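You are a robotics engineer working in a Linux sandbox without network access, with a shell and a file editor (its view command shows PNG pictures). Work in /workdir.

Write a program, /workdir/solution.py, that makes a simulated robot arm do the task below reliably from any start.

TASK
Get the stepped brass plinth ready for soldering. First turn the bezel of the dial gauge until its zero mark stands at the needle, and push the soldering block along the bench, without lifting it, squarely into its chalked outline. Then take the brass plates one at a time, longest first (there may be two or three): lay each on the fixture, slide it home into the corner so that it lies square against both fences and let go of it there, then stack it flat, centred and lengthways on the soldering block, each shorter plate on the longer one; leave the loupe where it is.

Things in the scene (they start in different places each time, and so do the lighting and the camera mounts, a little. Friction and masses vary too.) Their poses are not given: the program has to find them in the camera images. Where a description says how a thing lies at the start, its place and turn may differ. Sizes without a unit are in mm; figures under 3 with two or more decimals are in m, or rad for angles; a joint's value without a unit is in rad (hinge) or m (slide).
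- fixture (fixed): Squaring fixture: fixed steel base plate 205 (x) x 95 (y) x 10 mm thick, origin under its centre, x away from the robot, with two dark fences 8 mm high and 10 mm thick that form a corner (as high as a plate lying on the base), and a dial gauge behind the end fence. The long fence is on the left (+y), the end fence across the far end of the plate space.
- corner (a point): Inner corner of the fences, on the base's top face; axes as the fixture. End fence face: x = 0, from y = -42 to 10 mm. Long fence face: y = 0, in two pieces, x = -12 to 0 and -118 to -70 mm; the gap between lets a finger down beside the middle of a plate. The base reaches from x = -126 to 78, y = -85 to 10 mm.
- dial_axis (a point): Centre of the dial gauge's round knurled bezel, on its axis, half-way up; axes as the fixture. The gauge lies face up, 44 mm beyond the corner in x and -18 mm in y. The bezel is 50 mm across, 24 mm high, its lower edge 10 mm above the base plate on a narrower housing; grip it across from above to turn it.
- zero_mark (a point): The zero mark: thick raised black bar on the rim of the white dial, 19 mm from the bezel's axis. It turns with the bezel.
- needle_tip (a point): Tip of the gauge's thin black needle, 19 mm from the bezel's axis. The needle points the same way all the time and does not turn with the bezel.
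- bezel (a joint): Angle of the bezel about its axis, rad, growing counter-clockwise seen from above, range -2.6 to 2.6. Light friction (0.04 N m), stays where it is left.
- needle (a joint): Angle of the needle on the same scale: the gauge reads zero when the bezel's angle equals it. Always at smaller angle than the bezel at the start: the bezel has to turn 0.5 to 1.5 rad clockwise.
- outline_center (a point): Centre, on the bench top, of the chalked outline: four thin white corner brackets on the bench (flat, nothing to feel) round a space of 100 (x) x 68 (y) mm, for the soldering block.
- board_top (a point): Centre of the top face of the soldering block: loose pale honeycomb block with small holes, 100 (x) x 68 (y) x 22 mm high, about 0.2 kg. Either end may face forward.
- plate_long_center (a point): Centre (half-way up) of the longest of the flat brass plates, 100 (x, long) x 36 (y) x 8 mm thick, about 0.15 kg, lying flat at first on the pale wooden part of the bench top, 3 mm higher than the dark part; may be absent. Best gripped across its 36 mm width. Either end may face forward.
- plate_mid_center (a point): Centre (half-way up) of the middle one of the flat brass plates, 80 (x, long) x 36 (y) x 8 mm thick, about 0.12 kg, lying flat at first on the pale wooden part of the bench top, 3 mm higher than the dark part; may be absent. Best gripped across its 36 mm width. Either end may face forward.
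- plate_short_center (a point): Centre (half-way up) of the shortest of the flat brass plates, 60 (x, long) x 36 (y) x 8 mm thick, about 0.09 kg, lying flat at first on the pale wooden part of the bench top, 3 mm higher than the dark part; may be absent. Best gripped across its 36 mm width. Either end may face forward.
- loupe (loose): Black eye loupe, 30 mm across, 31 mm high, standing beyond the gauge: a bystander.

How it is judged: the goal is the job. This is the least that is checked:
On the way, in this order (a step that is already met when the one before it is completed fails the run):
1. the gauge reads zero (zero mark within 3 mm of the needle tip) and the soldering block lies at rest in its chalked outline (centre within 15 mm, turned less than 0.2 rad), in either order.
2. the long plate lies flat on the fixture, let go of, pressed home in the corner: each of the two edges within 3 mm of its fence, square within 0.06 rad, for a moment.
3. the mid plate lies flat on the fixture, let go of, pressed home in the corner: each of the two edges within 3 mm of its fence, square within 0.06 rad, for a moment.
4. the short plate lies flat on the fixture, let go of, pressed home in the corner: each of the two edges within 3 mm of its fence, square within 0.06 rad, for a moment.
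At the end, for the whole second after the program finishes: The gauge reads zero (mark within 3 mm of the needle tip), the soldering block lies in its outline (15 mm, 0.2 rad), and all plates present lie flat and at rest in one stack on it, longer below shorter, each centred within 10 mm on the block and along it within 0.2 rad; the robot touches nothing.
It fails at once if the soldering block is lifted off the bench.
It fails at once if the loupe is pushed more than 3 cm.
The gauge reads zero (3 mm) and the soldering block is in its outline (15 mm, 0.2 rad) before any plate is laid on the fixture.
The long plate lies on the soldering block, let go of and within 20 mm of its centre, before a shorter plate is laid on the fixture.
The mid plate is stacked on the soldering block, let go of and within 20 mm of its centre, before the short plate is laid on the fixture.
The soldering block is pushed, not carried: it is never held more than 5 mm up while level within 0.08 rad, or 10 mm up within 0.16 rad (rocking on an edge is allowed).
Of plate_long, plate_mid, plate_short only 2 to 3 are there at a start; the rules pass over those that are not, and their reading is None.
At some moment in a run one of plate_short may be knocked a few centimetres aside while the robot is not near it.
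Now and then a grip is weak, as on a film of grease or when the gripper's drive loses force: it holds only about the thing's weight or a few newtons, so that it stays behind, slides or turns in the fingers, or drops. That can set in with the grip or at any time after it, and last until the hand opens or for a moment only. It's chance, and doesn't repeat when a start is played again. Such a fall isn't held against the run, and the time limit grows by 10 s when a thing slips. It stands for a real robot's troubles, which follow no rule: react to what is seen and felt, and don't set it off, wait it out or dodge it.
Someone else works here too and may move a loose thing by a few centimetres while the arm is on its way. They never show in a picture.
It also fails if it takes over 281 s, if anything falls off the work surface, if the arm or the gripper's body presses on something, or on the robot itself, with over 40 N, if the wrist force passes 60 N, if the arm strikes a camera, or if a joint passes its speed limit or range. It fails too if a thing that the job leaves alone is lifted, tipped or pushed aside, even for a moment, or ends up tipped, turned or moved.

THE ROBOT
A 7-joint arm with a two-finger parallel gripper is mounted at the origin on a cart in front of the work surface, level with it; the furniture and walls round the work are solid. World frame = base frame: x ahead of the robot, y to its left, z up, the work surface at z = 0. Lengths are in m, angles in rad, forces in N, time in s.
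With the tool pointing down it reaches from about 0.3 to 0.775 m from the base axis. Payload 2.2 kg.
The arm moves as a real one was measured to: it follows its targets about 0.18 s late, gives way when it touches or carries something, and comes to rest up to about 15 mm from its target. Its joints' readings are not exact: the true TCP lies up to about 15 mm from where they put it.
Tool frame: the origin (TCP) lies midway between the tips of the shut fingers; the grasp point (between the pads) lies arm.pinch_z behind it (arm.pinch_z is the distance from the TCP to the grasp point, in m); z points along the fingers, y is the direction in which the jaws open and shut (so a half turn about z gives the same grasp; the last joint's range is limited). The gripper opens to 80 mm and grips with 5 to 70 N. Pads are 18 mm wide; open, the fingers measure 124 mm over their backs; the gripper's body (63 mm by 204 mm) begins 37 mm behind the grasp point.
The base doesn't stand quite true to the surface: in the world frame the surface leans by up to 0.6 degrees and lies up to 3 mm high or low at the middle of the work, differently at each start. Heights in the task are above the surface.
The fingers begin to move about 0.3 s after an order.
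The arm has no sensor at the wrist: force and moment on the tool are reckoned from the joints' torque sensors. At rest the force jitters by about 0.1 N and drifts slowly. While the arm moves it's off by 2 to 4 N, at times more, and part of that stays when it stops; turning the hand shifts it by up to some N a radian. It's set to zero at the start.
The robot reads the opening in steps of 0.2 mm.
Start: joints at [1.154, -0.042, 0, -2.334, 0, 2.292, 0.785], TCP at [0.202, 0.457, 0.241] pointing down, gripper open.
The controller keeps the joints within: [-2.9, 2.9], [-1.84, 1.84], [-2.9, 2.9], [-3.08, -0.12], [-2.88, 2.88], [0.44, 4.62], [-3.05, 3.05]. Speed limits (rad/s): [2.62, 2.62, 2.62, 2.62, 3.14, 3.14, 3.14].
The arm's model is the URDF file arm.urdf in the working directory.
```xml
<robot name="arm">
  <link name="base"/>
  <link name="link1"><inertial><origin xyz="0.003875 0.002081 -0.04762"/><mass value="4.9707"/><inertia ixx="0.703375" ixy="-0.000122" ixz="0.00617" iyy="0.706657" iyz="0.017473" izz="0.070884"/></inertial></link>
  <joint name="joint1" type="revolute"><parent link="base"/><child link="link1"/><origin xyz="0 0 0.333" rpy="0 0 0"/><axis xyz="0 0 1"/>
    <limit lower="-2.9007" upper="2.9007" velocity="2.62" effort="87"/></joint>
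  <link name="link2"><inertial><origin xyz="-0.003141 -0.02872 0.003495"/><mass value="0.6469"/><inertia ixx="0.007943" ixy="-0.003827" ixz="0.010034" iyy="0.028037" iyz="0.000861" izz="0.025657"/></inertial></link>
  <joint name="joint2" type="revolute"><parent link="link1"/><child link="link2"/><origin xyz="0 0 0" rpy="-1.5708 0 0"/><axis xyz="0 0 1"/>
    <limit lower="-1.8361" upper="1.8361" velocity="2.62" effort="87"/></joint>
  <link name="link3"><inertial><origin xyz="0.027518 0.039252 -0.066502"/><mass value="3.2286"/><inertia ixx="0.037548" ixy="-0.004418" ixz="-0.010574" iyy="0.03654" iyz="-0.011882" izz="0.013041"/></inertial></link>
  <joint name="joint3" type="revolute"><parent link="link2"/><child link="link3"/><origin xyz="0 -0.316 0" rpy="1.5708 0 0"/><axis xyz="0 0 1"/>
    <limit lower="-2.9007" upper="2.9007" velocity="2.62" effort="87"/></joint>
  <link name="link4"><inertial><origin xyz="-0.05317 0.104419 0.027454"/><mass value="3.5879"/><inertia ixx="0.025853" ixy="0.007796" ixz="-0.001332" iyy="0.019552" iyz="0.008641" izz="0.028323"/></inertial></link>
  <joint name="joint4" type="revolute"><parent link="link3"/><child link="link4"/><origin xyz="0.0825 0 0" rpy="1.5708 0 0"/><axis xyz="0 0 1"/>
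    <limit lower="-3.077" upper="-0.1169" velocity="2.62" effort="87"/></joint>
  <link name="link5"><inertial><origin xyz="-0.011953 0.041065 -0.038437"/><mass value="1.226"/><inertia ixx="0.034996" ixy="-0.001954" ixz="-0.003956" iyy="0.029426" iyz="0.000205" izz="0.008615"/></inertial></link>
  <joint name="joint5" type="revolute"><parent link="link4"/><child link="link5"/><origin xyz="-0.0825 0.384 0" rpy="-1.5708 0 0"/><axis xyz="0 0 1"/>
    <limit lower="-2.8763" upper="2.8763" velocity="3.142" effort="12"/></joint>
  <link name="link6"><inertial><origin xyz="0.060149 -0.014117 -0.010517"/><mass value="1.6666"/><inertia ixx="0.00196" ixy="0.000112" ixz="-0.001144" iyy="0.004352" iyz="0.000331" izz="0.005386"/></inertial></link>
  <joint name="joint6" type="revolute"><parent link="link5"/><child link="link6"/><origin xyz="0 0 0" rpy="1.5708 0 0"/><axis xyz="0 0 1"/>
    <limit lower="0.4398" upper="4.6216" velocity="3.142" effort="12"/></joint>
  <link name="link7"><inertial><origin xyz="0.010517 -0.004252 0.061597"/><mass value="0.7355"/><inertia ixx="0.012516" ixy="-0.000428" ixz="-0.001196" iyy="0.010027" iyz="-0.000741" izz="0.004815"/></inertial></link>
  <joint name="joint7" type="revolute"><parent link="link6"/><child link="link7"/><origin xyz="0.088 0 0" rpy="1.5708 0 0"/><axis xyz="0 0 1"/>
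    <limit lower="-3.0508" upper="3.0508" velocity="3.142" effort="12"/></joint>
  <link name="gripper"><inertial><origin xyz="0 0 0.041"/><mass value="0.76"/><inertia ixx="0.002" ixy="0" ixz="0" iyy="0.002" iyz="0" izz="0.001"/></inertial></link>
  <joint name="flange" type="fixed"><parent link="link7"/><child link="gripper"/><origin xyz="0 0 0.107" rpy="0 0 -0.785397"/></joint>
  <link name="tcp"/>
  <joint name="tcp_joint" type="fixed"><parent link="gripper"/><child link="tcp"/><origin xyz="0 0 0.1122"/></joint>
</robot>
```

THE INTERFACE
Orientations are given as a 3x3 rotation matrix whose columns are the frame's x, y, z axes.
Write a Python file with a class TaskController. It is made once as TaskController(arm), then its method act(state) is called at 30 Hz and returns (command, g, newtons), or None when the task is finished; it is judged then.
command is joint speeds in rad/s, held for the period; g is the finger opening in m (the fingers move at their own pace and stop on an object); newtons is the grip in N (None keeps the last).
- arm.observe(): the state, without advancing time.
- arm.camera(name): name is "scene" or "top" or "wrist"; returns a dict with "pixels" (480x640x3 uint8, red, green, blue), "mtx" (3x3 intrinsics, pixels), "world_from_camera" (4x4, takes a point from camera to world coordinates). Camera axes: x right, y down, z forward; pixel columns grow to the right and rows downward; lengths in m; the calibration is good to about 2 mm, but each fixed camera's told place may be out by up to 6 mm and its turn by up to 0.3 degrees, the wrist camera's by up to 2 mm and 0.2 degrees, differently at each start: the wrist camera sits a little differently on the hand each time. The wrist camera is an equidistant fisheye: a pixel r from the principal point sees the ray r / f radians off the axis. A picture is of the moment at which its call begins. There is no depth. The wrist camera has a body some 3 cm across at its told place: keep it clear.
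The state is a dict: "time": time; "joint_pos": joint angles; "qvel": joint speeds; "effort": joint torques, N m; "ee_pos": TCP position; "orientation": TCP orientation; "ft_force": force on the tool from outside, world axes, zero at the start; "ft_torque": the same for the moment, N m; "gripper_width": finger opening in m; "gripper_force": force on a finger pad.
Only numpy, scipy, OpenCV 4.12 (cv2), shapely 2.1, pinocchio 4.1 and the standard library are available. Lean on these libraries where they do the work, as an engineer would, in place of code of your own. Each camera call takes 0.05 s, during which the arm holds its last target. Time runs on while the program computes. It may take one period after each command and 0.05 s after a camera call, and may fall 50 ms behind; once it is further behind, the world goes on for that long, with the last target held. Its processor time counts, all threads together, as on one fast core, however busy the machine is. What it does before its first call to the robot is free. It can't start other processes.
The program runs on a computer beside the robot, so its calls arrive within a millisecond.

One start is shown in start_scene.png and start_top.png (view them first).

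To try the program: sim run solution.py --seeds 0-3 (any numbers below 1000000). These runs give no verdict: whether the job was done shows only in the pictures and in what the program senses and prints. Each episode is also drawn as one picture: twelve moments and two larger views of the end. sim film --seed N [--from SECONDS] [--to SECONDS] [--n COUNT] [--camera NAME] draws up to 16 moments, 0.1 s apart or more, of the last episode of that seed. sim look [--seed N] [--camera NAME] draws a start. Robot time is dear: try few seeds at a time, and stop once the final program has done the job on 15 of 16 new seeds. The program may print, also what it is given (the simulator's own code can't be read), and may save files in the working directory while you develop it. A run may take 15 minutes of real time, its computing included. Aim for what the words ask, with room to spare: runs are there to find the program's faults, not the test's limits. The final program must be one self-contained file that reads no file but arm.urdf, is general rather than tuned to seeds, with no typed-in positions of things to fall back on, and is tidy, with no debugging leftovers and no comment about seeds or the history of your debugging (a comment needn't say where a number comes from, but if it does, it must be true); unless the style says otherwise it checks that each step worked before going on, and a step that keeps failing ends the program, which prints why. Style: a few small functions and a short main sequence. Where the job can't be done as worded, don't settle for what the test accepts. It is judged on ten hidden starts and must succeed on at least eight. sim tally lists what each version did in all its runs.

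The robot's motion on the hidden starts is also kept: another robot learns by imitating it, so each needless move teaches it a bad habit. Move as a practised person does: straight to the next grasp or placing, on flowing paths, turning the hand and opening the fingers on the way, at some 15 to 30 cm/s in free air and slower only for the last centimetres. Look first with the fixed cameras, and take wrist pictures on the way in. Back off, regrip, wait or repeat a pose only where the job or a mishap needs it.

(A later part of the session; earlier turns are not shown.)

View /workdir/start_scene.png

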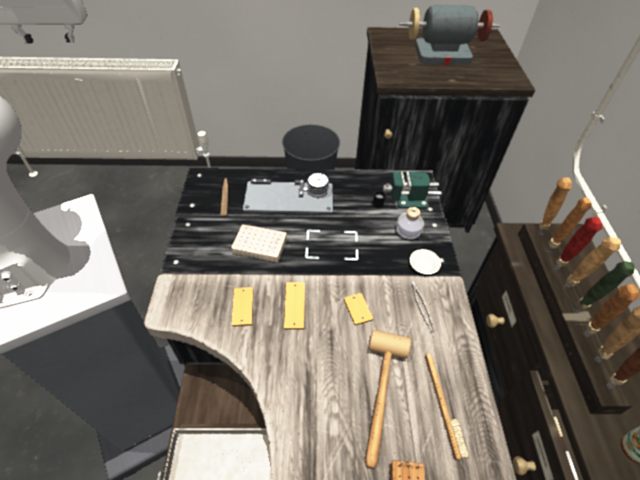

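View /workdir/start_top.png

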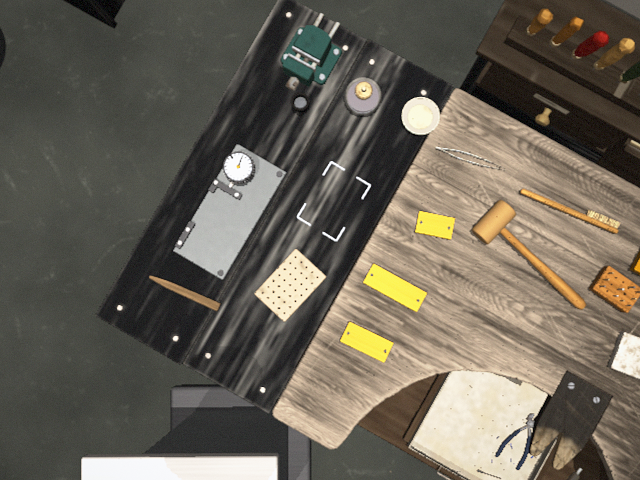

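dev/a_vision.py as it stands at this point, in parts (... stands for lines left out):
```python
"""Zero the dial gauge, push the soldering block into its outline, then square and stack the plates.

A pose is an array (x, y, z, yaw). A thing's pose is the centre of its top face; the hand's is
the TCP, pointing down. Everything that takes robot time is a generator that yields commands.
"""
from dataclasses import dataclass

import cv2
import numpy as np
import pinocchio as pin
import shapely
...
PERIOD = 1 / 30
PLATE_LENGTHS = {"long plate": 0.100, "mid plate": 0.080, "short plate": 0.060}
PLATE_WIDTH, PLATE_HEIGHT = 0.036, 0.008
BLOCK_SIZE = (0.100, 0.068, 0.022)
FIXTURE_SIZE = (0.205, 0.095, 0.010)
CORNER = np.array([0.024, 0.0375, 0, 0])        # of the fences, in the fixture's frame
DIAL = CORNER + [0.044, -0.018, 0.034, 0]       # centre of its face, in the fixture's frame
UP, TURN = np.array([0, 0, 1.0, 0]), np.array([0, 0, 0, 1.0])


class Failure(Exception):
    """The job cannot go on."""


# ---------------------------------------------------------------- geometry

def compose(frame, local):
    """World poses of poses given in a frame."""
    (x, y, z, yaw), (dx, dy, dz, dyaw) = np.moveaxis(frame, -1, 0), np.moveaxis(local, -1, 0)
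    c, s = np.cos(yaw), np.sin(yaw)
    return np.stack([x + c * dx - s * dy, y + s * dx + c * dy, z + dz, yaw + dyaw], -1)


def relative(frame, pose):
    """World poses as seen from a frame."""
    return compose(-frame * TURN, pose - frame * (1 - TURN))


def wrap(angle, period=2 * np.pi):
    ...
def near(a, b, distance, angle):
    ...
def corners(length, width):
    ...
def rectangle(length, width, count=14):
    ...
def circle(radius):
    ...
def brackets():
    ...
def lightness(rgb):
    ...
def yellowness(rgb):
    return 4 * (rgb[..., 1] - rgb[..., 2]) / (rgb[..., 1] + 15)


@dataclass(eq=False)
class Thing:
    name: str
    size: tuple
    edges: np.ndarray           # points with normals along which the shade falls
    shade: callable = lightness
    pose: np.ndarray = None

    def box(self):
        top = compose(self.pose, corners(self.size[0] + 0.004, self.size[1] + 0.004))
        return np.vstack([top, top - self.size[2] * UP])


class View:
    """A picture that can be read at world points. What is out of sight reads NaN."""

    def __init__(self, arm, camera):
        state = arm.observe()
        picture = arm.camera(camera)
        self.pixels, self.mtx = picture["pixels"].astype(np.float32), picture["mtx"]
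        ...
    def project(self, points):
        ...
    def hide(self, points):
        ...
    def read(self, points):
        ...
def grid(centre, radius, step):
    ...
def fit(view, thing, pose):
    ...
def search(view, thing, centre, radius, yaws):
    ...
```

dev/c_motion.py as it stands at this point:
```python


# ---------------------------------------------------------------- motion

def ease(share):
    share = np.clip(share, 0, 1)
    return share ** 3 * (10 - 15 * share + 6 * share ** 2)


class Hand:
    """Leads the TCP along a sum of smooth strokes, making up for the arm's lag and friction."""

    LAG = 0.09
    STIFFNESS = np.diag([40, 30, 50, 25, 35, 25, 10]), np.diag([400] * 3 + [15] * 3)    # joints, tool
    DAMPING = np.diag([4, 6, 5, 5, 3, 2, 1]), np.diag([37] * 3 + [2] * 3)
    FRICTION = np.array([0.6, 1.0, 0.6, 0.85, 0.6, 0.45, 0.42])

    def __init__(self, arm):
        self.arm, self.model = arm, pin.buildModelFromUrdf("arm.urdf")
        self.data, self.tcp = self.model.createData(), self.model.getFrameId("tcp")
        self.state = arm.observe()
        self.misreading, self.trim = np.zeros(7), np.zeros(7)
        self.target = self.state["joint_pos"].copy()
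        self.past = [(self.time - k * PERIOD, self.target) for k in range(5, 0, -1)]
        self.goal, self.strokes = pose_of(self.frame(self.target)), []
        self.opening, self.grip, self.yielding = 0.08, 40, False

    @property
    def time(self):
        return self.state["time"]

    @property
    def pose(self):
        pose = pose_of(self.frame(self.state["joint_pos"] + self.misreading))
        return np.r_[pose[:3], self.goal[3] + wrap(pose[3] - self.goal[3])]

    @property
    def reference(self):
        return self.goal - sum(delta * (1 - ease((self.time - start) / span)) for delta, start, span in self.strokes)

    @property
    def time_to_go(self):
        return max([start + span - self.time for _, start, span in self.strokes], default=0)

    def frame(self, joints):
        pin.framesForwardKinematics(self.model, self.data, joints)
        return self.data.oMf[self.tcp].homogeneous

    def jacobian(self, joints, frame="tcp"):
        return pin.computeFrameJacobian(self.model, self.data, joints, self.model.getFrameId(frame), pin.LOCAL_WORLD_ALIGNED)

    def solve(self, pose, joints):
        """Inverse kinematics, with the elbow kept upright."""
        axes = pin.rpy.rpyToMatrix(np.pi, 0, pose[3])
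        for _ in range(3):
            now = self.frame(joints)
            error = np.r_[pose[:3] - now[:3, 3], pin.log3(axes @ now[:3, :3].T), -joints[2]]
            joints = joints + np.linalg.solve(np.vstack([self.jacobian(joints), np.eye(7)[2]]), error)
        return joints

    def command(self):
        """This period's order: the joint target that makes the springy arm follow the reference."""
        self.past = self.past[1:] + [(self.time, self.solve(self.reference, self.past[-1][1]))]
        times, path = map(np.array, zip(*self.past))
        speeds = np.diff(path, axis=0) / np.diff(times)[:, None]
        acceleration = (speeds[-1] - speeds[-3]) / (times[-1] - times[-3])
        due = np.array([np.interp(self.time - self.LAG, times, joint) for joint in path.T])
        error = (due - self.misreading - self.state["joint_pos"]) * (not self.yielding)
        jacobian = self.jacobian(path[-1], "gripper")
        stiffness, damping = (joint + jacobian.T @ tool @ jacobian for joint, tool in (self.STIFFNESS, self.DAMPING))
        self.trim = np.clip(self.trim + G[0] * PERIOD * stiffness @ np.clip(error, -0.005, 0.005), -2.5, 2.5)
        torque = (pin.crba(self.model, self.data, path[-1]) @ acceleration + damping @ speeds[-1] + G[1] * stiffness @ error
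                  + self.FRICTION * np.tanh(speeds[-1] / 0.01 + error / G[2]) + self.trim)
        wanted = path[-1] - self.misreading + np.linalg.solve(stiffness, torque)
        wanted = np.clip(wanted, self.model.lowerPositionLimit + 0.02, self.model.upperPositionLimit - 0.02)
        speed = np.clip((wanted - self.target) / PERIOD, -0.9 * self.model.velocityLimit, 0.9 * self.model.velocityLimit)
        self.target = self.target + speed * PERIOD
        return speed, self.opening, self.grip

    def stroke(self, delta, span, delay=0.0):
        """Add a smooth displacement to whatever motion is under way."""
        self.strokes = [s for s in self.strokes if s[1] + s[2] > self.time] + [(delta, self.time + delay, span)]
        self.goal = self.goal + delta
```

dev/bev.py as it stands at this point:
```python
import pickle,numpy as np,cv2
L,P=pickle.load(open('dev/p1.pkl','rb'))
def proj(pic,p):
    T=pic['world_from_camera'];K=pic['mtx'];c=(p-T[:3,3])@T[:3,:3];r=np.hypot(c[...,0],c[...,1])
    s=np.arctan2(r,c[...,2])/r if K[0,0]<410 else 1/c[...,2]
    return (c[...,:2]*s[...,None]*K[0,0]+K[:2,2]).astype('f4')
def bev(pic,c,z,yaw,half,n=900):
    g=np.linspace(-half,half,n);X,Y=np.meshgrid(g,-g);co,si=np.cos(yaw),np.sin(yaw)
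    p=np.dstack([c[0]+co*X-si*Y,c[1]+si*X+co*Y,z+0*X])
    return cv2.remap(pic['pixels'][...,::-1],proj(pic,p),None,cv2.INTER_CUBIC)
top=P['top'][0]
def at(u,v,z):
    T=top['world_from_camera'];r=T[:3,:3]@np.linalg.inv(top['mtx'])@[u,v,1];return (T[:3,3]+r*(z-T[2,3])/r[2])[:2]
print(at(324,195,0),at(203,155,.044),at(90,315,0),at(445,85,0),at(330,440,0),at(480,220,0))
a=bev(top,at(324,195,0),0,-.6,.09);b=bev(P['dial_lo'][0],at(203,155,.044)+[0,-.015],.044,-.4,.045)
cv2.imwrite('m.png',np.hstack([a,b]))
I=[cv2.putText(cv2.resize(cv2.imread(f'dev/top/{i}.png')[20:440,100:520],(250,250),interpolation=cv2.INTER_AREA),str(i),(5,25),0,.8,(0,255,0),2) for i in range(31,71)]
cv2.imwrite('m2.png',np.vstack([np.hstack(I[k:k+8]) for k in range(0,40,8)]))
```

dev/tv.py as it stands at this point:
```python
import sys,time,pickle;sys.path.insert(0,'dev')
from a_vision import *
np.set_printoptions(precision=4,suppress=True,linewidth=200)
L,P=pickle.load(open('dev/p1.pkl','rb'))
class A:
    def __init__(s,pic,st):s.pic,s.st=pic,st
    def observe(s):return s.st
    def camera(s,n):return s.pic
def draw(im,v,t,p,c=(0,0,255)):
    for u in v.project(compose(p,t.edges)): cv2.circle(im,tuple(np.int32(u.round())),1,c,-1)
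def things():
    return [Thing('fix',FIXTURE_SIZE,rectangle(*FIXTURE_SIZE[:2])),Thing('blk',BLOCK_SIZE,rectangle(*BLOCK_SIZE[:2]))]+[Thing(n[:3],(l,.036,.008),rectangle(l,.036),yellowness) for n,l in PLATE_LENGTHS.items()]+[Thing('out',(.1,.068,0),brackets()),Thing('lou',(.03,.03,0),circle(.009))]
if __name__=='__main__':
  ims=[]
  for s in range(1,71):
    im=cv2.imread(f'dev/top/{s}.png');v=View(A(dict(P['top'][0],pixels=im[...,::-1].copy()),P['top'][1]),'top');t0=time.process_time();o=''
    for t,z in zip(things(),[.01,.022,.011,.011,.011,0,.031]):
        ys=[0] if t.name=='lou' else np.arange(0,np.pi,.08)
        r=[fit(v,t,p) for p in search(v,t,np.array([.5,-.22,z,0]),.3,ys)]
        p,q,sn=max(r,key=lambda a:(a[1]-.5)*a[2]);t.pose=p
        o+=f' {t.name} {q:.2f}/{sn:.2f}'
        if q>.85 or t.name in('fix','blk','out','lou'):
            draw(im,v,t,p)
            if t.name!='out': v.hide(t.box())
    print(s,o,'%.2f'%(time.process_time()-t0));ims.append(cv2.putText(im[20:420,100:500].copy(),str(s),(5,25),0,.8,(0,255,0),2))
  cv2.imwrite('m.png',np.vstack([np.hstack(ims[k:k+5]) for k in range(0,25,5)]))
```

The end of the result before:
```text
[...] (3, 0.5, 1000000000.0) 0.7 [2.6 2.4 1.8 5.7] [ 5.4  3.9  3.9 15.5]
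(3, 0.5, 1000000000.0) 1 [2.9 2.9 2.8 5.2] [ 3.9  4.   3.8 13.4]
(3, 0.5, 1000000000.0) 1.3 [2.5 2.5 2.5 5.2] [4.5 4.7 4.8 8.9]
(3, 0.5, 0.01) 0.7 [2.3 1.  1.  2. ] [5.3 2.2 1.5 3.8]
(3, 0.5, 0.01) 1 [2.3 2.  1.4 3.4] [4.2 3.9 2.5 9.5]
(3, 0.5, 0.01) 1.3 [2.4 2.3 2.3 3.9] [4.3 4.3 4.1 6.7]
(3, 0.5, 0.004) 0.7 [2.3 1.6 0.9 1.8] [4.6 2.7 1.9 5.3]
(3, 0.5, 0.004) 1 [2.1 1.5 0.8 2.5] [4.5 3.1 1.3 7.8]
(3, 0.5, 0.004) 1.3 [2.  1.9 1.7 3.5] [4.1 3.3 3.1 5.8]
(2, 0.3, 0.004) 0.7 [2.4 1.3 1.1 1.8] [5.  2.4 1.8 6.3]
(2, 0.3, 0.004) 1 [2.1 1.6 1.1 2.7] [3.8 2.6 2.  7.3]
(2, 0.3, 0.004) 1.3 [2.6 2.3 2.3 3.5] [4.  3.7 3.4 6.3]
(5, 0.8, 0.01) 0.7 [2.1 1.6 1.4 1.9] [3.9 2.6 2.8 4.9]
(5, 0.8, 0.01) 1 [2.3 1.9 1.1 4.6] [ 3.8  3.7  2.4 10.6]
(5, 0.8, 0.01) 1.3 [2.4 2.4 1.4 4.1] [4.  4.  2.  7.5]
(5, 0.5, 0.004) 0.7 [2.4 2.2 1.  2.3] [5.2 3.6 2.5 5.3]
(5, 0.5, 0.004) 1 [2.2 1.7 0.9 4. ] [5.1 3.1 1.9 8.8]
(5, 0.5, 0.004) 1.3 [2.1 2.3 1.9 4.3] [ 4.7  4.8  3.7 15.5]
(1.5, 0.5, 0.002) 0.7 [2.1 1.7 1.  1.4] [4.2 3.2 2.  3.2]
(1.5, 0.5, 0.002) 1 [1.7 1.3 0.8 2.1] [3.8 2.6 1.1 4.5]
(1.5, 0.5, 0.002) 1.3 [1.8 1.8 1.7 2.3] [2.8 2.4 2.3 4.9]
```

```bash
cd /workdir && cat > solution.py <<'E'
"""Zero the dial gauge, push the soldering block into its outline, then square and stack the plates.

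A pose is an array (x, y, z, yaw). A thing's pose is the centre of its top face; the hand's is
the TCP, pointing down. Everything that takes robot time is a generator that yields commands.
"""
from dataclasses import dataclass
from typing import Callable, NamedTuple

import cv2
import numpy as np
import pinocchio as pin
import shapely

cv2.setNumThreads(1)

PERIOD = 1 / 30
AHEAD, LEFT, UP, TURN = np.eye(4)
ALL_YAWS = np.linspace(-np.pi / 2, np.pi / 2, 30, endpoint=False)

PLATE_LENGTHS = {"long plate": 0.100, "mid plate": 0.080, "short plate": 0.060}
PLATE_WIDTH, PLATE_HEIGHT = 0.036, 0.008
BLOCK_SIZE = (0.100, 0.068, 0.022)
FIXTURE_SIZE = (0.205, 0.095, 0.010)
CORNER = np.array([0.024, 0.0375, 0, 0])        # of the fences, in the fixture's frame
DIAL = CORNER + [0.044, -0.018, 0.034, 0]       # centre of its face, in the fixture's frame
WOOD_HEIGHT = 0.003

TRAVEL_HEIGHT = 0.085
PAD_WIDTH = 0.018
PLATE_OPENING = 0.050
FINGER_ROOM = (0.026, 0.086)                    # taken up by the fingers on either side of a plate
ATTEMPTS = 6


class Failure(Exception):
    """The job cannot go on."""


class Mishap(Exception):
    """A step went wrong and can be tried again."""


# ---------------------------------------------------------------- geometry

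def compose(frame, local):
    """World poses of poses given in a frame."""
    (x, y, z, yaw), (dx, dy, dz, dyaw) = np.moveaxis(frame, -1, 0), np.moveaxis(local, -1, 0)
    c, s = np.cos(yaw), np.sin(yaw)
    return np.stack([x + c * dx - s * dy, y + s * dx + c * dy, z + dz, yaw + dyaw], -1)


def relative(frame, pose):
    """World poses as seen from a frame."""
    return compose(-frame * TURN, pose - frame * (1 - TURN))


def wrap(angle, period=2 * np.pi):
    return (angle + period / 2) % period - period / 2


def facing(pose, yaw):
    """The same pose, with the end that is nearer to a heading taken as the front."""
    return np.r_[pose[:3], yaw + wrap(pose[3] - yaw, np.pi)]


def near(a, b, distance, angle):
    return np.hypot(*(a - b)[:2]) < distance and abs(wrap(a[3] - b[3], np.pi)) < angle


def pose_of(frame):
    return np.r_[frame[:3, 3], np.arctan2(frame[1, 0], frame[0, 0])]


def corners(size):
    return np.array([[i * size[0] / 2, j * size[1] / 2, 0, 0] for i, j in ((1, 1), (-1, 1), (-1, -1), (1, -1))])


def footprint(poses, size):
    return shapely.polygons(compose(poses[..., None, :], corners(size))[..., :2])


def grid(centre, radius, step):
    ticks = np.arange(-round(radius / step), round(radius / step) + 1)[:, None] * step
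    return centre + ticks * AHEAD + ticks[:, None] * LEFT


# ---------------------------------------------------------------- what the things look like

def lightness(rgb):
    return 3 * np.sqrt(rgb @ np.float32([1, 1, 1]) / 765)


def yellowness(rgb):
    return 4 * (rgb[..., 1] - rgb[..., 2]) / (rgb[..., 1] + 15)


@dataclass(eq=False)
class Thing:
    name: str
    size: tuple
    edges: np.ndarray       # points whose yaw is the direction in which the shade falls
    shade: Callable = lightness
    skirt: float = 0.0      # how far down its sides have the shade of its top
    pose: np.ndarray = None


def rectangle(size, count=16):
    return np.array([compose(side * np.pi / 2 * TURN, [size[side % 2] / 2, share * size[1 - side % 2], 0, 0])
                     for side in range(4) for share in np.linspace(-0.44, 0.44, count)])


def circle(radius, count=32):
    return compose(np.outer(np.arange(count) * 2 * np.pi / count, TURN), radius * AHEAD)


def fixture_edges():
    """The base where nothing stands on its rim, the dial's face and the end fence."""
    base = rectangle(FIXTURE_SIZE)
    bare = (base[:, 1] < 0.047) | (abs(base[:, 0] + 0.017) < 0.025)
    fence = rectangle((0.010, 0.036), 8) + CORNER + [0.005, -0.022, 0.008, np.pi]
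    return np.vstack([base[bare], DIAL + circle(0.0224), fence[:8], fence[16:24]])


def chalk_edges():
    edges = np.vstack([rectangle((0.1105, 0.0785), 22), rectangle((0.1035, 0.0715), 22) + np.pi * TURN])
    return edges[(abs(edges[:, 0]) > 0.028) & (abs(edges[:, 1]) > 0.012)]


def brass_plate(name, length):
    size = (length, PLATE_WIDTH, PLATE_HEIGHT)
    pins = [circle(0.002, 6) + [end * (length / 2 - 0.008), 0, 0, np.pi] for end in (-1, 1)]
    return Thing(name, size, np.vstack([rectangle(size), *pins]), yellowness, 0.007)


# ---------------------------------------------------------------- vision

class View:
    """A picture that can be read at world points. What is out of sight reads NaN."""

    def __init__(self, picture, correction, on_wrist):
        frame = correction @ picture["world_from_camera"]
        self.axes, self.eye, self.mtx, self.on_wrist = frame[:3, :3], frame[:3, 3], picture["mtx"], on_wrist
        self.pixels = picture["pixels"].astype(np.float32)

    def project(self, points):
        ray = (points[..., :3] - self.eye) @ self.axes
        off_axis = np.hypot(ray[..., 0], ray[..., 1]) + 1e-9
        scale = np.arctan2(off_axis, ray[..., 2]) / off_axis if self.on_wrist else 1 / ray[..., 2]
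        return np.float32(ray[..., :2] * scale[..., None] * self.mtx[0, 0] + self.mtx[:2, 2])

    def read(self, points):
        return cv2.remap(self.pixels, self.project(points), None, cv2.INTER_LINEAR, borderValue=(np.nan,) * 3)

    def hide(self, points):
        cv2.fillConvexPoly(self.pixels, cv2.convexHull(np.int32(self.project(points).round())), (np.nan,) * 3)

    def hide_thing(self, thing):
        top = compose(thing.pose, corners(np.add(thing.size, 0.003)))
        self.hide(np.vstack([top, top - thing.size[2] * UP]))


class Sighting(NamedTuple):
    pose: np.ndarray
    slope: np.ndarray
    agreement: float        # share of the edges in sight that are where they should be
    in_sight: float


def fit(view, thing, pose, may_lean=False):
    """Pull a thing's edges onto the picture's. Only wrist views tell height and slope."""
    pixel = np.linalg.norm(pose[:3] - view.eye) / view.mtx[0, 0]
    prior, change = np.diag([0.002, 0.002, 0.01, 1e-5] + [5e-5 if may_lean else 0.02] * 2), np.zeros(6)
    for reach in np.maximum([0.005, 0.004, 0.002, 0.001], 2 * pixel):
        edges = compose(pose + change[:4], thing.edges)
        lever = (edges - pose - change[:4])[:, :2]
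        normal = np.c_[np.cos(edges[:, 3]), np.sin(edges[:, 3]), np.zeros(len(edges))]
        parallax = np.sum(normal * (edges[:, :3] - view.eye), 1) / (view.eye[2] - edges[:, 2])
        edges[:, 2] += lever @ change[4:] - thing.skirt * (parallax < 0) * (np.arange(len(edges)) < 64)
        offsets = np.linspace(-reach, reach, 25)
        probes, across = edges[:, None, :3] + offsets[:, None] * normal[:, None], pixel * normal[:, None]
        fall = thing.shade(view.read(probes - across)) - thing.shade(view.read(probes + across))
        seen, found, shift = np.isfinite(fall).all(1), fall.max(1) > 0.15, offsets[fall.argmax(1)]
        rise = parallax[:, None] * view.on_wrist
        jacobian = np.c_[normal[:, :2], rise, lever[:, 0] * normal[:, 1] - lever[:, 1] * normal[:, 0], rise * lever]
        step = np.zeros(6)
        for _ in range(4):
            weighted = jacobian.T * found / (1 + (2 * (shift - jacobian @ step) / reach) ** 2) ** 2
            step = np.linalg.solve(weighted @ jacobian + prior, weighted @ shift - prior @ change)
        change += step
    agree = found & (abs(shift - jacobian @ step) < max(0.0008, 1.2 * pixel))
    return Sighting(pose + change[:4], change[4:], agree.sum() / max(seen.sum(), 1), seen.mean())


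def search(view, thing, centre, radius, turns):
    """The likeliest few poses of a thing round a centre, by matching the directions of its edges."""
    step, edges = max(0.002, radius / 90), thing.edges[thing.edges[:, 2] == 0]
    half = int(np.hypot(*edges.T[:2]).max() / step) + 1
    places = grid(centre, radius + half * step, step)
    down, right = np.gradient(-cv2.GaussianBlur(thing.shade(view.read(places)), (3, 3), 0))
    directions = np.nan_to_num(np.dstack([right, down]) / (np.hypot(right, down) + 0.12)[..., None])
    matches = []
    for yaw in centre[3] + np.array(turns):
        x, y, _, normal = compose(yaw * TURN, edges).T
        template = np.zeros((2 * half + 1, 2 * half + 1, 2), np.float32)
        template[np.int32(y / step + half + 0.5), np.int32(x / step + half + 0.5)] = np.c_[np.cos(normal), np.sin(normal)]
        _, score, _, (column, row) = cv2.minMaxLoc(cv2.matchTemplate(directions, template, cv2.TM_CCORR))
        matches.append((score, *places[row + half, column + half, :3], yaw))
    return list(np.array(sorted(matches, reverse=True))[:4, 1:])


def adopt(view, thing, guesses, agreement, may_lean=False):
    """Give a thing the best pose that fits near the guesses, if it is good enough, and return that sighting."""
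    best = max((fit(view, thing, guess, may_lean) for guess in guesses), key=lambda s: (s.agreement - 0.6) * s.in_sight ** 0.5)
    if best.agreement < agreement or best.in_sight < 0.25:
        return None
    thing.pose = best.pose
    return best


def track(view, thing):
    """Find a thing in a wrist view: where it is thought to be, or else farther off, turned, leaning or higher."""
    if adopt(view, thing, [thing.pose, *search(view, thing, thing.pose, 0.02, [0])], 0.8):
        return True
    loose_heights = (0.011, 0.024, 0.038) if thing.name in PLATE_LENGTHS else thing.pose[2:3]
    guesses = [guess for z in loose_heights for guess in search(view, thing, thing.pose * (1 - UP) + z * UP, 0.08, ALL_YAWS)]
    return bool(adopt(view, thing, [thing.pose, *guesses], 0.62, thing.name in PLATE_LENGTHS))


def gauge_reading(view, fixture):
    """Angle by which the zero mark stands counter-clockwise of the needle."""
    angles = np.linspace(-np.pi, np.pi, 720, endpoint=False)

    def darkest(inner, outer, height, width):
        spoke = np.outer(np.linspace(inner, outer, 12), AHEAD) + height * UP
        shade = lightness(view.read(compose(compose(fixture.pose, DIAL) + angles[:, None, None] * TURN, spoke)))
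        dark = np.nan_to_num(np.clip(0.88 - shade / np.nanmedian(shade), 0, 0.15)).mean(1)
        return angles[np.convolve(dark, np.hanning(width), "same").argmax()]

    return wrap(darkest(0.0175, 0.0205, 0.0015, 41) - darkest(0.006, 0.013, 0.001, 31))


def regions(mask, places, narrowest):
    """The parts of a mask that are at least so many cells wide, as one shape on the bench."""
    kernel = cv2.getStructuringElement(cv2.MORPH_ELLIPSE, (narrowest, narrowest))
    contours, _ = cv2.findContours(cv2.morphologyEx(np.uint8(mask), cv2.MORPH_OPEN, kernel), cv2.RETR_EXTERNAL, cv2.CHAIN_APPROX_SIMPLE)
    return shapely.union_all([shapely.Polygon(places[c[:, 0, 1], c[:, 0, 0], :2]).buffer(0.001).simplify(0.002) for c in contours if len(c) > 3])


class Bench:
    """Everything on the bench, found in one picture from above."""

    def __init__(self, view):
        middle = np.r_[view.eye - view.axes[:, 2] * view.eye[2] / view.axes[2, 2], 0]
        places = grid(middle, 0.36, 0.003)
        colours = np.nan_to_num(view.read(places))

        def find(thing, height, agreement, centre=middle, radius=0.3, turns=ALL_YAWS):
            if adopt(view, thing, search(view, thing, np.r_[centre[:2], height, 0], radius, turns), agreement):
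                view.hide_thing(thing)
            return thing

        self.fixture = find(Thing("fixture", FIXTURE_SIZE, fixture_edges()), FIXTURE_SIZE[2], 0.65)
        self.block = find(Thing("soldering block", BLOCK_SIZE, rectangle(BLOCK_SIZE, 20)), BLOCK_SIZE[2], 0.7)
        plates = [find(brass_plate(*entry), WOOD_HEIGHT + PLATE_HEIGHT, 0.8) for entry in PLATE_LENGTHS.items()]
        self.plates = [plate for plate in plates if plate.pose is not None]
        self.outline = find(Thing("outline", (0.11, 0.08, 0), chalk_edges()), 0, 0.7, self.block.pose, 0.19)
        self.loupe = find(Thing("loupe", (0.03, 0.03, 0.031), circle(0.009)), 0.031, 0.7, turns=[0])
        missing = [thing.name for thing in (self.fixture, self.block, self.outline, self.loupe) if thing.pose is None]
        if missing or len(self.plates) < 2:
            raise Failure(f"cannot see the {missing[0] if missing else 'plates'}")
        unknown = np.isfinite(view.read(places)[..., 0])
        shade = cv2.medianBlur(np.uint8(80 * lightness(colours) * unknown), 5)
        self.raised = regions(cv2.threshold(shade, 0, 1, cv2.THRESH_OTSU)[1], places, 13)     # mostly the pale wood
        self.clutter = regions(unknown & (np.ptp(colours, axis=2) > 0.36 * colours.max(2) + 10), places, 3)
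        self.stack = []


# ---------------------------------------------------------------- planning

def pushing_pose(face):
    """The hand in the block's frame when both fingers bear on a face (0 is the rear one)."""
    return compose(face * np.pi / 2 * TURN, [-(BLOCK_SIZE[face % 2] + PAD_WIDTH) / 2, 0, -0.009, 0])


def pushing_opening(face):
    return BLOCK_SIZE[1 - face % 2] - 0.026


def push_strain(steps, face):
    """For steady arcs of the block, pushed on a face: above 1 it would slip or pivot on the fingers."""
    turn = steps[..., 3:]
    velocity = compose(-(turn / 2 + face * np.pi / 2) * TURN, steps) / np.sinc(turn / 2 / np.pi)
    x, y = compose(face * np.pi / 2 * TURN, corners(BLOCK_SIZE)).T[:2]
    drag = np.stack([velocity[..., :1] - turn * y, velocity[..., 1:2] + turn * x])
    drag /= np.hypot(*drag) + 1e-9
    forward, sideways = drag.sum(-1)
    moment = ((x + x.max()) * drag[1] - y * drag[0]).sum(-1)
    return np.maximum(abs(sideways) / 0.5, abs(moment) / (pushing_opening(face) / 2)) / np.maximum(forward, 1e-6)


def arc(start, step):
    """Poses along the steady turn that adds up to a step."""
    share = np.linspace(0, 1, 12)[:, None]
    chord = step * (1 - TURN) * share * np.sinc(share * step[3] / 2 / np.pi) / np.sinc(step[3] / 2 / np.pi)
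    return compose(start, compose((share - 1) * step[3] / 2 * TURN, chord) * (1 - TURN) + share * step * TURN)


def push_routes(start, goal, hand_yaw):
    """Ways to the goal in up to three stable arcs, cheapest first, as lists of (face, block poses)."""
    random, routes = np.random.default_rng(0), []
    for arcs, count in ((1, 2), (2, 6000), (3, 12000)):
        ends = facing(goal, start[3] - np.pi / 2) + np.outer(np.arange(count) % 2, np.pi * TURN)
        stops = np.linspace(start + 0 * ends, ends, arcs + 1, axis=1)
        stops[:, 1:-1] += random.uniform(-1, 1, (count, arcs - 1, 4)) * random.uniform(0.1, 1, (count, 1, 1)) * [0.09, 0.09, 0, 1]
        steps = relative(stops[:, :-1], stops[:, 1:])
        strains = np.array([push_strain(steps, face) for face in range(4)])
        faces, strain = strains.argmin(0), strains.min(0).max(1)
        swings = np.diff(wrist_yaw(stops[:, :-1] + faces[..., None] * np.pi / 2 * TURN), prepend=hand_yaw)
        cost = (np.linalg.norm(steps * [1, 1, 0, 0.05], axis=2).sum(1) + 0.2 * (np.diff(faces) != 0).sum(1)
                + 0.03 * abs(swings).sum(1) + 0.12 * strain ** 2 + 0.03 * arcs)
        routes += [(cost[i], faces[i], stops[i], steps[i]) for i in np.flatnonzero(strain < 1)]
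    for _, faces, stops, steps in sorted(routes, key=lambda route: route[0])[:1500]:
        yield ((face, arc(stop, step)) for face, stop, step in zip(faces, stops, steps))


def wrist_yaw(poses):
    """The poses' yaw, give or take a full turn, that is nearest the middle of the last joint's range."""
    middle = np.arctan2(poses[..., 1], poses[..., 0]) + np.pi / 4
    return middle + wrap(poses[..., 3] - middle)


def within_reach(poses):
    radius, yaws = np.hypot(*poses.T[:2]), wrist_yaw(np.vstack([poses - 0.25 * TURN, poses + 0.25 * TURN]))
    return 0.31 < radius.min() and radius.max() < 0.75 and np.ptp(yaws) < 4


def plan_push(bench, goal, hand_yaw):
    """The first push of the best route that is clear of everything: (face, block poses)."""
    start = bench.block.pose
    standing = shapely.union_all([bench.clutter, shapely.Point(bench.loupe.pose[:2]).buffer(0.02),
                                  shapely.Point(compose(bench.fixture.pose, DIAL)[:2]).buffer(0.03),
                                  *(footprint(plate.pose, plate.size) for plate in bench.plates if plate not in bench.stack)])
    ends = shapely.union_all(footprint(np.array([start, goal]), BLOCK_SIZE))
    solid = shapely.union_all([standing, bench.raised, footprint(bench.fixture.pose, FIXTURE_SIZE)]) - ends.buffer(0.002)
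    solid = solid.buffer(min(0.005, solid.distance(ends) - 0.003))
    shapely.prepare([solid, standing])
    for route in push_routes(start, goal, hand_yaw):
        pushes = []
        for face, path in route:
            hands = compose(path, pushing_pose(face))
            fingers = footprint(compose(hands, -0.006 * AHEAD), (PAD_WIDTH + 0.012, pushing_opening(face) + 0.04))
            if solid.intersects(footprint(path, BLOCK_SIZE)).any() or standing.intersects(fingers).any() or not within_reach(hands):
                break
            pushes.append((face, np.vstack([pushes.pop()[1], path[1:]]) if pushes and pushes[-1][0] == face else path))
        else:
            return pushes[0]
    raise Failure("there is no clear way to push the block into its outline")


def block_goal(bench):
    """Where the block belongs: the middle of the outline, or as near as the fixture's edge lets it come."""
    places = grid(bench.outline.pose + BLOCK_SIZE[2] * UP, 0.007, 0.001).reshape(-1, 4)
    places = places[footprint(bench.fixture.pose, FIXTURE_SIZE).distance(footprint(places, BLOCK_SIZE)) > 0.002]
    if not len(places):
        raise Failure("the fixture stands on the outline, so the block cannot be pushed into it")
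    return min(places, key=lambda place: np.hypot(*(place - bench.outline.pose)[:2]))


def free_place(bench, plate, lane):
    """The nearest place on the pale wood where a plate is out of the way and can be gripped again."""
    taken = shapely.union_all([lane, bench.clutter, *(footprint(p.pose, p.size) for p in bench.plates if p is not plate)])
    places = grid(plate.pose * (1 - UP) + (WOOD_HEIGHT + PLATE_HEIGHT) * UP, 0.3, 0.012).reshape(-1, 4)
    places = places[abs(np.hypot(*places.T[:2]) - 0.54) < 0.16]
    shapes = footprint(places, plate.size)
    places = places[bench.raised.buffer(-0.012).contains(shapes) & (taken.distance(shapes) > 0.032)]
    if not len(places):
        raise Failure(f"there is no room to put the {plate.name} aside")
    return min(places, key=lambda place: np.hypot(*(place - plate.pose)[:2]))


# ---------------------------------------------------------------- motion

def ease(share):
    share = np.clip(share, 0, 1)
    return share ** 3 * (10 - 15 * share + 6 * share ** 2)


def duration(delta):
    return 0.42 + max(np.linalg.norm(delta[:3]) / 0.24, abs(delta[3]) / 1.2)


class Servo:
    """Leads the TCP along a sum of smooth strokes, making up for the arm's lag and friction."""

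    LAG = 0.09
    STIFFNESS = np.diag([40, 30, 50, 25, 35, 25, 10]), np.diag([400] * 3 + [15] * 3)    # at the joints, at the flange
    DAMPING = np.diag([4, 6, 5, 5, 3, 2, 1]), np.diag([37] * 3 + [2] * 3)
    FRICTION = np.array([0.6, 1.0, 0.6, 0.85, 0.6, 0.45, 0.42])

    def __init__(self, arm):
        self.arm, self.model = arm, pin.buildModelFromUrdf("arm.urdf")
        self.data, self.state = self.model.createData(), arm.observe()
        self.misreading = np.zeros(7)       # true joint angles minus their readings
        self.allowance = np.zeros(7)        # the part of it that the targets have taken up so far
        self.trim = np.zeros(7)
        self.target = self.state["joint_pos"].copy()
        self.past = [(self.time - k * PERIOD, self.target) for k in range(5, 0, -1)]
        self.goal, self.strokes = pose_of(self.frame(self.target)), []

    @property
    def time(self):
        return self.state["time"]

    @property
    def pose(self):
        pose = pose_of(self.frame(self.state["joint_pos"] + self.misreading))
        return np.r_[pose[:3], wrist_yaw(pose)]

    def reference(self, time):
        return self.goal - sum(delta * (1 - ease((time - start) / span)) for delta, start, span in self.strokes)

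    def frame(self, joints):
        pin.framesForwardKinematics(self.model, self.data, joints)
        return self.data.oMf[self.model.getFrameId("tcp")].homogeneous

    def jacobian(self, joints, frame="tcp"):
        return pin.computeFrameJacobian(self.model, self.data, joints, self.model.getFrameId(frame), pin.LOCAL_WORLD_ALIGNED)

    def solve(self, pose, joints):
        """Inverse kinematics, with the elbow kept upright."""
        axes = pin.rpy.rpyToMatrix(np.pi, 0, pose[3])
        for _ in range(3):
            now = self.frame(joints)
            error = np.r_[pose[:3] - now[:3, 3], pin.log3(axes @ now[:3, :3].T), -joints[2]]
            joints = joints + np.linalg.solve(np.vstack([self.jacobian(joints), np.eye(7)[2]]), error)
        return joints

    def speeds(self):
        """Joint speeds for this period, towards the target that makes the springy arm follow the reference."""
        lost = max(self.time - self.past[-1][0] - 0.1, 0)       # strokes wait out a long computation
        self.strokes = [(delta, start + lost, span) for delta, start, span in self.strokes if start + lost + span > self.time]
        self.past = self.past[1:] + [(self.time, self.solve(self.reference(self.time), self.past[-1][1]))]
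        self.allowance += 0.1 * (self.misreading - self.allowance)
        times, path = map(np.array, zip(*self.past))
        rates = np.diff(path, axis=0) / np.diff(times)[:, None]
        acceleration = (rates[-1] - rates[-3]) / (times[-1] - times[-3])
        error = [np.interp(self.time - self.LAG, times, joint) for joint in path.T] - self.allowance - self.state["joint_pos"]
        jacobian = self.jacobian(path[-1], "gripper")
        stiffness, damping = (joints + jacobian.T @ flange @ jacobian for joints, flange in (self.STIFFNESS, self.DAMPING))
        self.trim = np.clip(self.trim + 2 * PERIOD * stiffness @ np.clip(error, -0.005, 0.005), -2.5, 2.5)
        torque = (pin.crba(self.model, self.data, path[-1]) @ acceleration + damping @ rates[-1] + 0.6 * stiffness @ error
                  + self.FRICTION * np.tanh(rates[-1] / 0.01 + error / 0.002) + self.trim)
        wanted = np.clip(path[-1] - self.allowance + np.linalg.solve(stiffness, torque),
                         self.model.lowerPositionLimit + 0.02, self.model.upperPositionLimit - 0.02)
        speeds = np.clip((wanted - self.target) / PERIOD, -0.85 * self.model.velocityLimit, 0.85 * self.model.velocityLimit)
        self.target = self.target + speeds * PERIOD
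        return speeds

    def stroke(self, delta, span=None, delay=0.0):
        """Add a smooth displacement to whatever motion is under way."""
        self.strokes.append((delta, self.time + delay, span or duration(delta)))
        self.goal = self.goal + delta

    def brake(self):
        """Give up the strokes under way and run out smoothly."""
        here = self.reference(self.time)
        run_out = (self.reference(self.time + PERIOD) - here) / PERIOD * 0.16
        self.goal, self.strokes = here + run_out, [(2 * run_out, self.time - 0.3, 0.6)]

    def calibrate(self, sighting, true_pose):
        """Blame the joints' readings for how far a sighting of a level thing is off."""
        turn = np.r_[-sighting.slope[1], sighting.slope[0], true_pose[3] - sighting.pose[3]]
        shift = (true_pose - sighting.pose)[:3] + np.cross(turn, (self.pose - sighting.pose)[:3])
        self.misreading += np.linalg.pinv(self.jacobian(self.state["joint_pos"])) @ np.r_[shift, turn]


class Hand(Servo):
    """The arm's skills: moving, feeling, gripping and looking."""

    opening, grip = 0.08, 40
    held, hold = None, None     # the plate in the fingers and its pose in the hand's frame

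    def tick(self):
        yield self.speeds(), self.opening, self.grip
        if self.held:
            if abs(self.state["gripper_width"] - PLATE_WIDTH) > 0.004:
                raise Mishap(f"the {self.held.name} slipped out of the fingers")
            self.held.pose = compose(self.pose, self.hold)

    def wait(self, seconds, until=lambda: False):
        end = self.time + seconds
        while self.time < end and not until():
            yield from self.tick()

    def finish(self, early=0.0):
        """Run until the strokes under way have this long left."""
        while any(start + span - early > self.time for _, start, span in self.strokes):
            yield from self.tick()

    def travel(self, place, height=TRAVEL_HEIGHT):
        """Rise and cross to above a place in one sweep; returns shortly before arriving."""
        rise = (height - self.goal[2]) * UP
        self.stroke((place - self.goal) * (1 - UP), delay=0.4 * duration(rise) if rise[2] > 0.02 else 0)
        self.stroke(rise, None if rise[2] > 0 else self.strokes[-1][2])
        yield from self.finish(early=0.3)

    def relax(self, lift=0.0):
        """Stop leaning on whatever the hand touches."""
        self.trim[:] = 0
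        self.stroke((self.pose - self.goal) * (1 - TURN) + lift * UP, 0.2)

    def touch_down(self):
        """Let a descent run out slowly until the fingers, or what they hold, meet something."""
        free, lowest = self.state["ft_force"][2], self.goal[2] - 0.02
        while self.state["ft_force"][2] - free < 3:
            if self.goal[2] < lowest:
                raise Mishap("the hand felt nothing under it")
            self.goal = self.goal - 0.022 * PERIOD * UP
            yield from self.tick()
        self.goal, self.strokes = self.reference(self.time), []

    def close(self, width, newtons):
        self.opening, self.grip = 0.0, newtons
        yield from self.wait(0.4)
        yield from self.wait(0.8, lambda: self.state["gripper_force"] > 0.7 * newtons)
        if abs(self.state["gripper_width"] - width) > 0.004:
            raise Mishap("the fingers did not close on what they should")

    def release(self, opening):
        self.held, self.opening = None, opening
        yield from self.wait(1.5, lambda: self.state["gripper_width"] > opening - 0.003)

    def look(self, camera="wrist"):
        state, picture = self.arm.observe(), self.arm.camera(camera)
        if camera != "wrist":
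            return View(picture, np.eye(4), False)
        frame = self.frame(state["joint_pos"] + self.misreading)
        view = View(picture, frame @ np.linalg.inv(self.frame(state["joint_pos"])), True)
        view.pixels[425:] = np.nan      # the gripper's body
        finger = np.array([[x, state["gripper_width"] / 2 + y, z, 0] for x in (-0.012, 0.012)
                           for y, z in ((-0.002, 0), (0.014, 0), (0.03, 0.045), (-0.002, 0.045))])
        for side in (1, -1):
            view.hide(compose(pose_of(frame), finger * [1, side, 1, 1]))
        return view


# ---------------------------------------------------------------- the job

def persist(hand, step, *arguments):
    """Run a step, beginning it again after a mishap."""
    for _ in range(ATTEMPTS):
        try:
            return (yield from step(hand, *arguments))
        except Mishap as mishap:
            reason = str(mishap)
            print(f"{hand.time:.1f} s: {reason}")
            hand.brake()
            if hand.state["gripper_width"] < PLATE_OPENING - 0.004:
                yield from hand.release(PLATE_OPENING)
    raise Failure(f"gave up after {ATTEMPTS} attempts: {reason}")


def sight(hand, bench, thing):
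    """Update a thing's pose from a wrist picture; returns by how much it changed."""
    view, before = hand.look(), thing.pose
    for plate in bench.plates:
        if plate is not thing and not (plate in bench.stack and thing in bench.plates):
            view.hide_thing(plate)
    if not track(view, thing):
        view = hand.look("top")
        adopt(view, thing, search(view, thing, before * (1 - UP) + thing.size[2] * UP, 0.2, ALL_YAWS), 0.8)
        raise Mishap(f"lost sight of the {thing.name}")
    return thing.pose - before


def descend_on(hand, bench, thing, offset):
    """Bring the hand down to a pose in a thing's frame, looking at the thing twice on the way."""
    def target():
        pose = compose(thing.pose, offset)
        return np.r_[pose[:3], wrist_yaw(pose)]

    yield from hand.travel(target(), max(TRAVEL_HEIGHT, target()[2] + 0.04))
    for leeway in (0.015, 0.006):
        if not near(sight(hand, bench, thing), np.zeros(4), leeway, 10 * leeway):
            raise Mishap(f"the {thing.name} has moved")
        hand.stroke((target() - hand.goal) * (1 - UP), 0.4)
        hand.stroke((target() - hand.goal) * UP)
        yield from hand.finish(early=0.42)
    yield from hand.finish(early=0.15)


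def align_cameras(hand, bench):
    """Fly in over the fixture and make the wrist camera agree with the top camera about it."""
    fixture, surveyed = bench.fixture, bench.fixture.pose
    yield from hand.travel(compose(surveyed, [0.01, 0.01, 0, 0.75]), 0.14)
    view = hand.look()
    guesses = [search(view, fixture, surveyed + z * UP, 0.04, [0])[0] for z in (-0.012, 0, 0.012)]
    sighting = adopt(view, fixture, guesses, 0.62, may_lean=True)
    if not sighting:
        raise Mishap("the wrist camera does not see the fixture")
    hand.calibrate(fit(view, fixture, sighting.pose, may_lean=True), surveyed)
    fixture.pose = surveyed


def zero_gauge(hand, bench):
    """Grip the bezel and turn its mark onto the needle."""
    fixture, hand.opening = bench.fixture, 0.068
    hand.stroke(compose(fixture.pose, DIAL + [0, 0, 0.025, 0.75]) - hand.goal)
    yield from hand.finish(early=0.2)
    sight(hand, bench, fixture)
    reading = gauge_reading(hand.look(), fixture)
    hand.stroke(compose(fixture.pose, DIAL + [0, 0, -0.015, 0.75]) - hand.goal, 0.7)
    yield from hand.finish(early=0.2)
    yield from hand.close(0.051, 20)
    for _ in range(2):
        hand.stroke(-reading * TURN)
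        yield from hand.finish()
        yield from hand.wait(hand.LAG)
        reading = gauge_reading(hand.look(), fixture)
        if not 0.04 < abs(reading) < 0.3:
            break
    hand.relax()
    yield from hand.release(0.066)
    if abs(gauge_reading(hand.look(), fixture)) > 0.07:
        raise Mishap("the gauge does not read zero")


def push(hand, bench, goal):
    """Push the block once with both fingertips, and correct the last stretch by the top camera."""
    block = bench.block
    face, path = plan_push(bench, goal, hand.goal[3])
    behind = compose(pushing_pose(face), -0.008 * AHEAD)
    yield from hand.wait(1, lambda: hand.pose[2] > 0.05)
    hand.opening = pushing_opening(face)
    yield from descend_on(hand, bench, block, behind)
    skew = (block.pose - path[0]) * (1 - TURN)
    way = np.vstack([compose(path[0], behind), compose(path, pushing_pose(face))])
    way[0, 3] += block.pose[3] - path[0, 3]
    way += hand.goal - way[0]
    lengths = np.r_[0, np.linalg.norm(np.diff(way, axis=0) * [1, 1, 0, 0.05], axis=1).cumsum()]
    span, correction = 0.8 + lengths[-1] / 0.09, None
    planned = way[0]
    for time in np.arange(0, span + PERIOD, PERIOD):
        done = lengths[-1] * ease(time / span)
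        previous, planned = planned, np.array([np.interp(done, lengths, axis) for axis in way.T])
        hand.goal = hand.goal + planned - previous
        yield from hand.tick()
        if correction is None and done > max(lengths[-1] - 0.045, 0.018):
            block.pose = expected = compose(hand.pose, relative(pushing_pose(face), np.zeros(4))) - skew
            adopt(hand.look("top"), block, [expected], 0.65)
            correction = (expected - block.pose) * (AHEAD + LEFT)
            hand.stroke(correction, max(span - time, 0.4))
    yield from hand.finish()
    yield from hand.wait(hand.LAG)
    hand.stroke(compose(hand.goal * TURN, -0.006 * AHEAD) * (1 - TURN), 0.35)
    hand.stroke((TRAVEL_HEIGHT - hand.goal[2]) * UP, delay=0.1)
    yield from hand.wait(0.45)
    block.pose = path[-1]
    if not adopt(hand.look("top"), block, [block.pose], 0.65):
        sight(hand, bench, block)
        block.pose = block.pose - skew


def seat_block(hand, bench, goal, distance, angle):
    for _ in range(ATTEMPTS):
        if near(bench.block.pose, goal, distance, angle):
            return
        hand.stroke((TRAVEL_HEIGHT - hand.goal[2]) * UP)
        yield from push(hand, bench, goal)
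    raise Failure("the block will not go into its outline")


def pick(hand, bench, plate):
    """Grip a plate across its middle, going to it first unless it lies between the fingers."""
    plate.pose = facing(plate.pose, (hand.goal[3] + bench.fixture.pose[3]) / 2)
    if not near(hand.pose, plate.pose, 0.006, 0.1) or hand.pose[2] > plate.pose[2] - 0.003:
        hand.opening = PLATE_OPENING
        yield from descend_on(hand, bench, plate, np.array([0.001, 0, -0.002, 0]))
        yield from hand.touch_down()
        hand.relax(lift=0.001)
    yield from hand.close(PLATE_WIDTH, 40)
    hand.held, hand.hold = plate, relative(hand.pose, plate.pose) * (AHEAD + UP)


def lay(hand, bench, support, spot):
    """Carry the held plate to a pose in another thing's frame and lower it until it rests there."""
    yield from descend_on(hand, bench, support, spot - hand.hold + 0.005 * UP)
    yield from hand.touch_down()


def put_aside(hand, bench, plate, lane):
    yield from pick(hand, bench, plate)
    place = compose(free_place(bench, plate, lane), 0.008 * UP - hand.hold)
    yield from hand.travel(place, 0.06)
    hand.stroke(place - hand.goal)
    yield from hand.finish(early=0.15)
    yield from hand.touch_down()
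    hand.relax()
    yield from hand.release(PLATE_OPENING)
    sight(hand, bench, plate)


def clear_lane(hand, bench, goal):
    """Move any plate that lies in the block's way, or that the block would box in."""
    seat = footprint(goal, BLOCK_SIZE)
    lane = (seat | footprint(bench.block.pose, BLOCK_SIZE)).convex_hull
    for plate in bench.plates:
        if lane.distance(footprint(plate.pose, plate.size)) < 0.003 or seat.intersects(footprint(plate.pose, FINGER_ROOM)):
            yield from persist(hand, put_aside, bench, plate, lane)


def square_plate(hand, bench, plate):
    """Lay a plate on the fixture, slide it home against both fences and let go of it."""
    fixture, inward = bench.fixture, AHEAD + LEFT
    home = CORNER + [-plate.size[0] / 2, -PLATE_WIDTH / 2, PLATE_HEIGHT, 0]
    yield from pick(hand, bench, plate)
    yield from lay(hand, bench, fixture, home - 0.006 * inward)
    free = hand.state["ft_force"]
    hand.relax()
    hand.stroke((compose(fixture.pose, home - hand.hold + 0.004 * inward) - hand.goal) * (1 - UP), 0.7)
    yield from hand.finish()
    yield from hand.wait(0.8, lambda: relative(fixture.pose * TURN, np.r_[free - hand.state["ft_force"], 0])[:2].min() > 4)
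    hand.relax()
    yield from hand.release(PLATE_OPENING)
    yield from hand.wait(0.1)
    sight(hand, bench, plate)
    sight(hand, bench, fixture)
    if np.any(abs(relative(fixture.pose, plate.pose) - home) > [0.002, 0.002, 0.004, 0.03]):
        raise Mishap(f"the {plate.name} does not lie home in the corner")


def stack_plate(hand, bench, plate):
    """Lay a plate centred and lengthways on top of the block's stack."""
    block, spot = bench.block, PLATE_HEIGHT * (len(bench.stack) + 1) * UP
    block.pose = facing(block.pose, bench.fixture.pose[3])
    yield from pick(hand, bench, plate)
    hand.stroke(compose(hand.goal * TURN, -0.002 * (AHEAD + LEFT)) * (1 - TURN), 0.25)      # clear of the fences
    yield from lay(hand, bench, block, spot)
    hand.relax()
    yield from hand.release(PLATE_OPENING)
    sight(hand, bench, plate)
    if np.any(abs(relative(block.pose, plate.pose) - spot) > [0.005, 0.005, 0.006, 0.08]):
        raise Mishap(f"the {plate.name} does not lie centred on the block")
    bench.stack.append(plate)


def job(hand):
    bench = Bench(hand.look("top"))
    goal = block_goal(bench)
    yield from persist(hand, align_cameras, bench)
    yield from persist(hand, zero_gauge, bench)
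    yield from clear_lane(hand, bench, goal)
    yield from persist(hand, seat_block, bench, goal, 0.006, 0.08)
    for plate in bench.plates:
        yield from persist(hand, square_plate, bench, plate)
        yield from persist(hand, stack_plate, bench, plate)
        yield from persist(hand, seat_block, bench, goal, 0.014, 0.15)
    hand.stroke(0.06 * UP)
    yield from hand.finish()


class TaskController:
    def __init__(self, arm):
        self.hand = Hand(arm)
        self.commands = job(self.hand)

    def act(self, state):
        self.hand.state = state
        try:
            return next(self.commands, None)
        except Failure as failure:
            print(f"Stopped: {failure}")
            return None
E
cat > dev/ts.py <<'E'
import sys,time,pickle;sys.path.insert(0,'.')
from solution import *
import solution as S
np.set_printoptions(precision=3,suppress=True,linewidth=200)
L,P=pickle.load(open('dev/p1.pkl','rb'));F=pickle.load(open('dev/F.pkl','rb'))
oa=S.adopt;log=[]
def ad(v,t,g,a,m=False):
    log.append('%s %.2f'%(t.name[:3],max(fit(v,t,x).agreement for x in g)));return oa(v,t,g,a,m)
if 'q' in sys.argv:S.adopt=ad
def poly(im,v,g,c,z=0):
    for p in shapely.get_parts(g):
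        if p.is_empty: continue
        xy=np.array(p.exterior.coords);cv2.polylines(im,[np.int32(v.project(np.c_[xy,z+0*xy[:,0]]).round())],True,c,1)
ims=[]
for s in range(1,71):
    im=cv2.imread(f'dev/top/{s}.png');K=P['top'][0]['mtx'].copy();K[0,0]*=F[s]
    v=View(dict(P['top'][0],pixels=im[...,::-1].copy(),mtx=K),np.eye(4),False);t0=time.process_time();log.clear();o=''
    try:
        b=Bench(v);o='%.2fs'%(time.process_time()-t0)
        poly(im,v,b.raised,(255,0,0));poly(im,v,b.clutter,(0,0,255));poly(im,v,footprint(b.loupe.pose,b.loupe.size),(0,0,255),.03)
        g=block_goal(b);seat=footprint(g,BLOCK_SIZE);lane=(seat|footprint(b.block.pose,BLOCK_SIZE)).convex_hull
        o+=' n=%d shift %.0f'%(len(b.plates),1e3*np.hypot(*(g-b.outline.pose)[:2]))
        for p in b.plates:
            if lane.distance(footprint(p.pose,p.size))<.003 or seat.intersects(footprint(p.pose,FINGER_ROOM)):
                t0=time.process_time();p.pose=free_place(b,p,lane);poly(im,v,footprint(p.pose,p.size),(255,0,255));o+=' aside(%.2fs)'%(time.process_time()-t0)
        y=-.7
        for k in range(5):
            if near(b.block.pose,g,.006,.08):break
            t0=time.process_time();f,path=plan_push(b,g,y)[:2];o+=' | face %d x%d %.2fs'%(f,len(path)//11,time.process_time()-t0)
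            h=compose(path,pushing_pose(f));y=wrist_yaw(h[-1]);b.block.pose=path[-1]
            cv2.polylines(im,[np.int32(v.project(h))],False,(0,255,0),2);poly(im,v,footprint(path[-1],BLOCK_SIZE),(0,200,0))
    except Failure as e:o+=' FAIL '+str(e)
    print(s,*log,o);ims.append(cv2.putText(im[20:440,110:510].copy(),str(s),(5,25),0,.8,(0,255,0),2))
for n,a in(('m',0),('m2',20),('m3',40)):cv2.imwrite(n+'.png',np.vstack([np.hstack(ims[k:k+5]) for k in range(a,a+20,5)]))
E
OMP_NUM_THREADS=1 python3 dev/ts.py q
```

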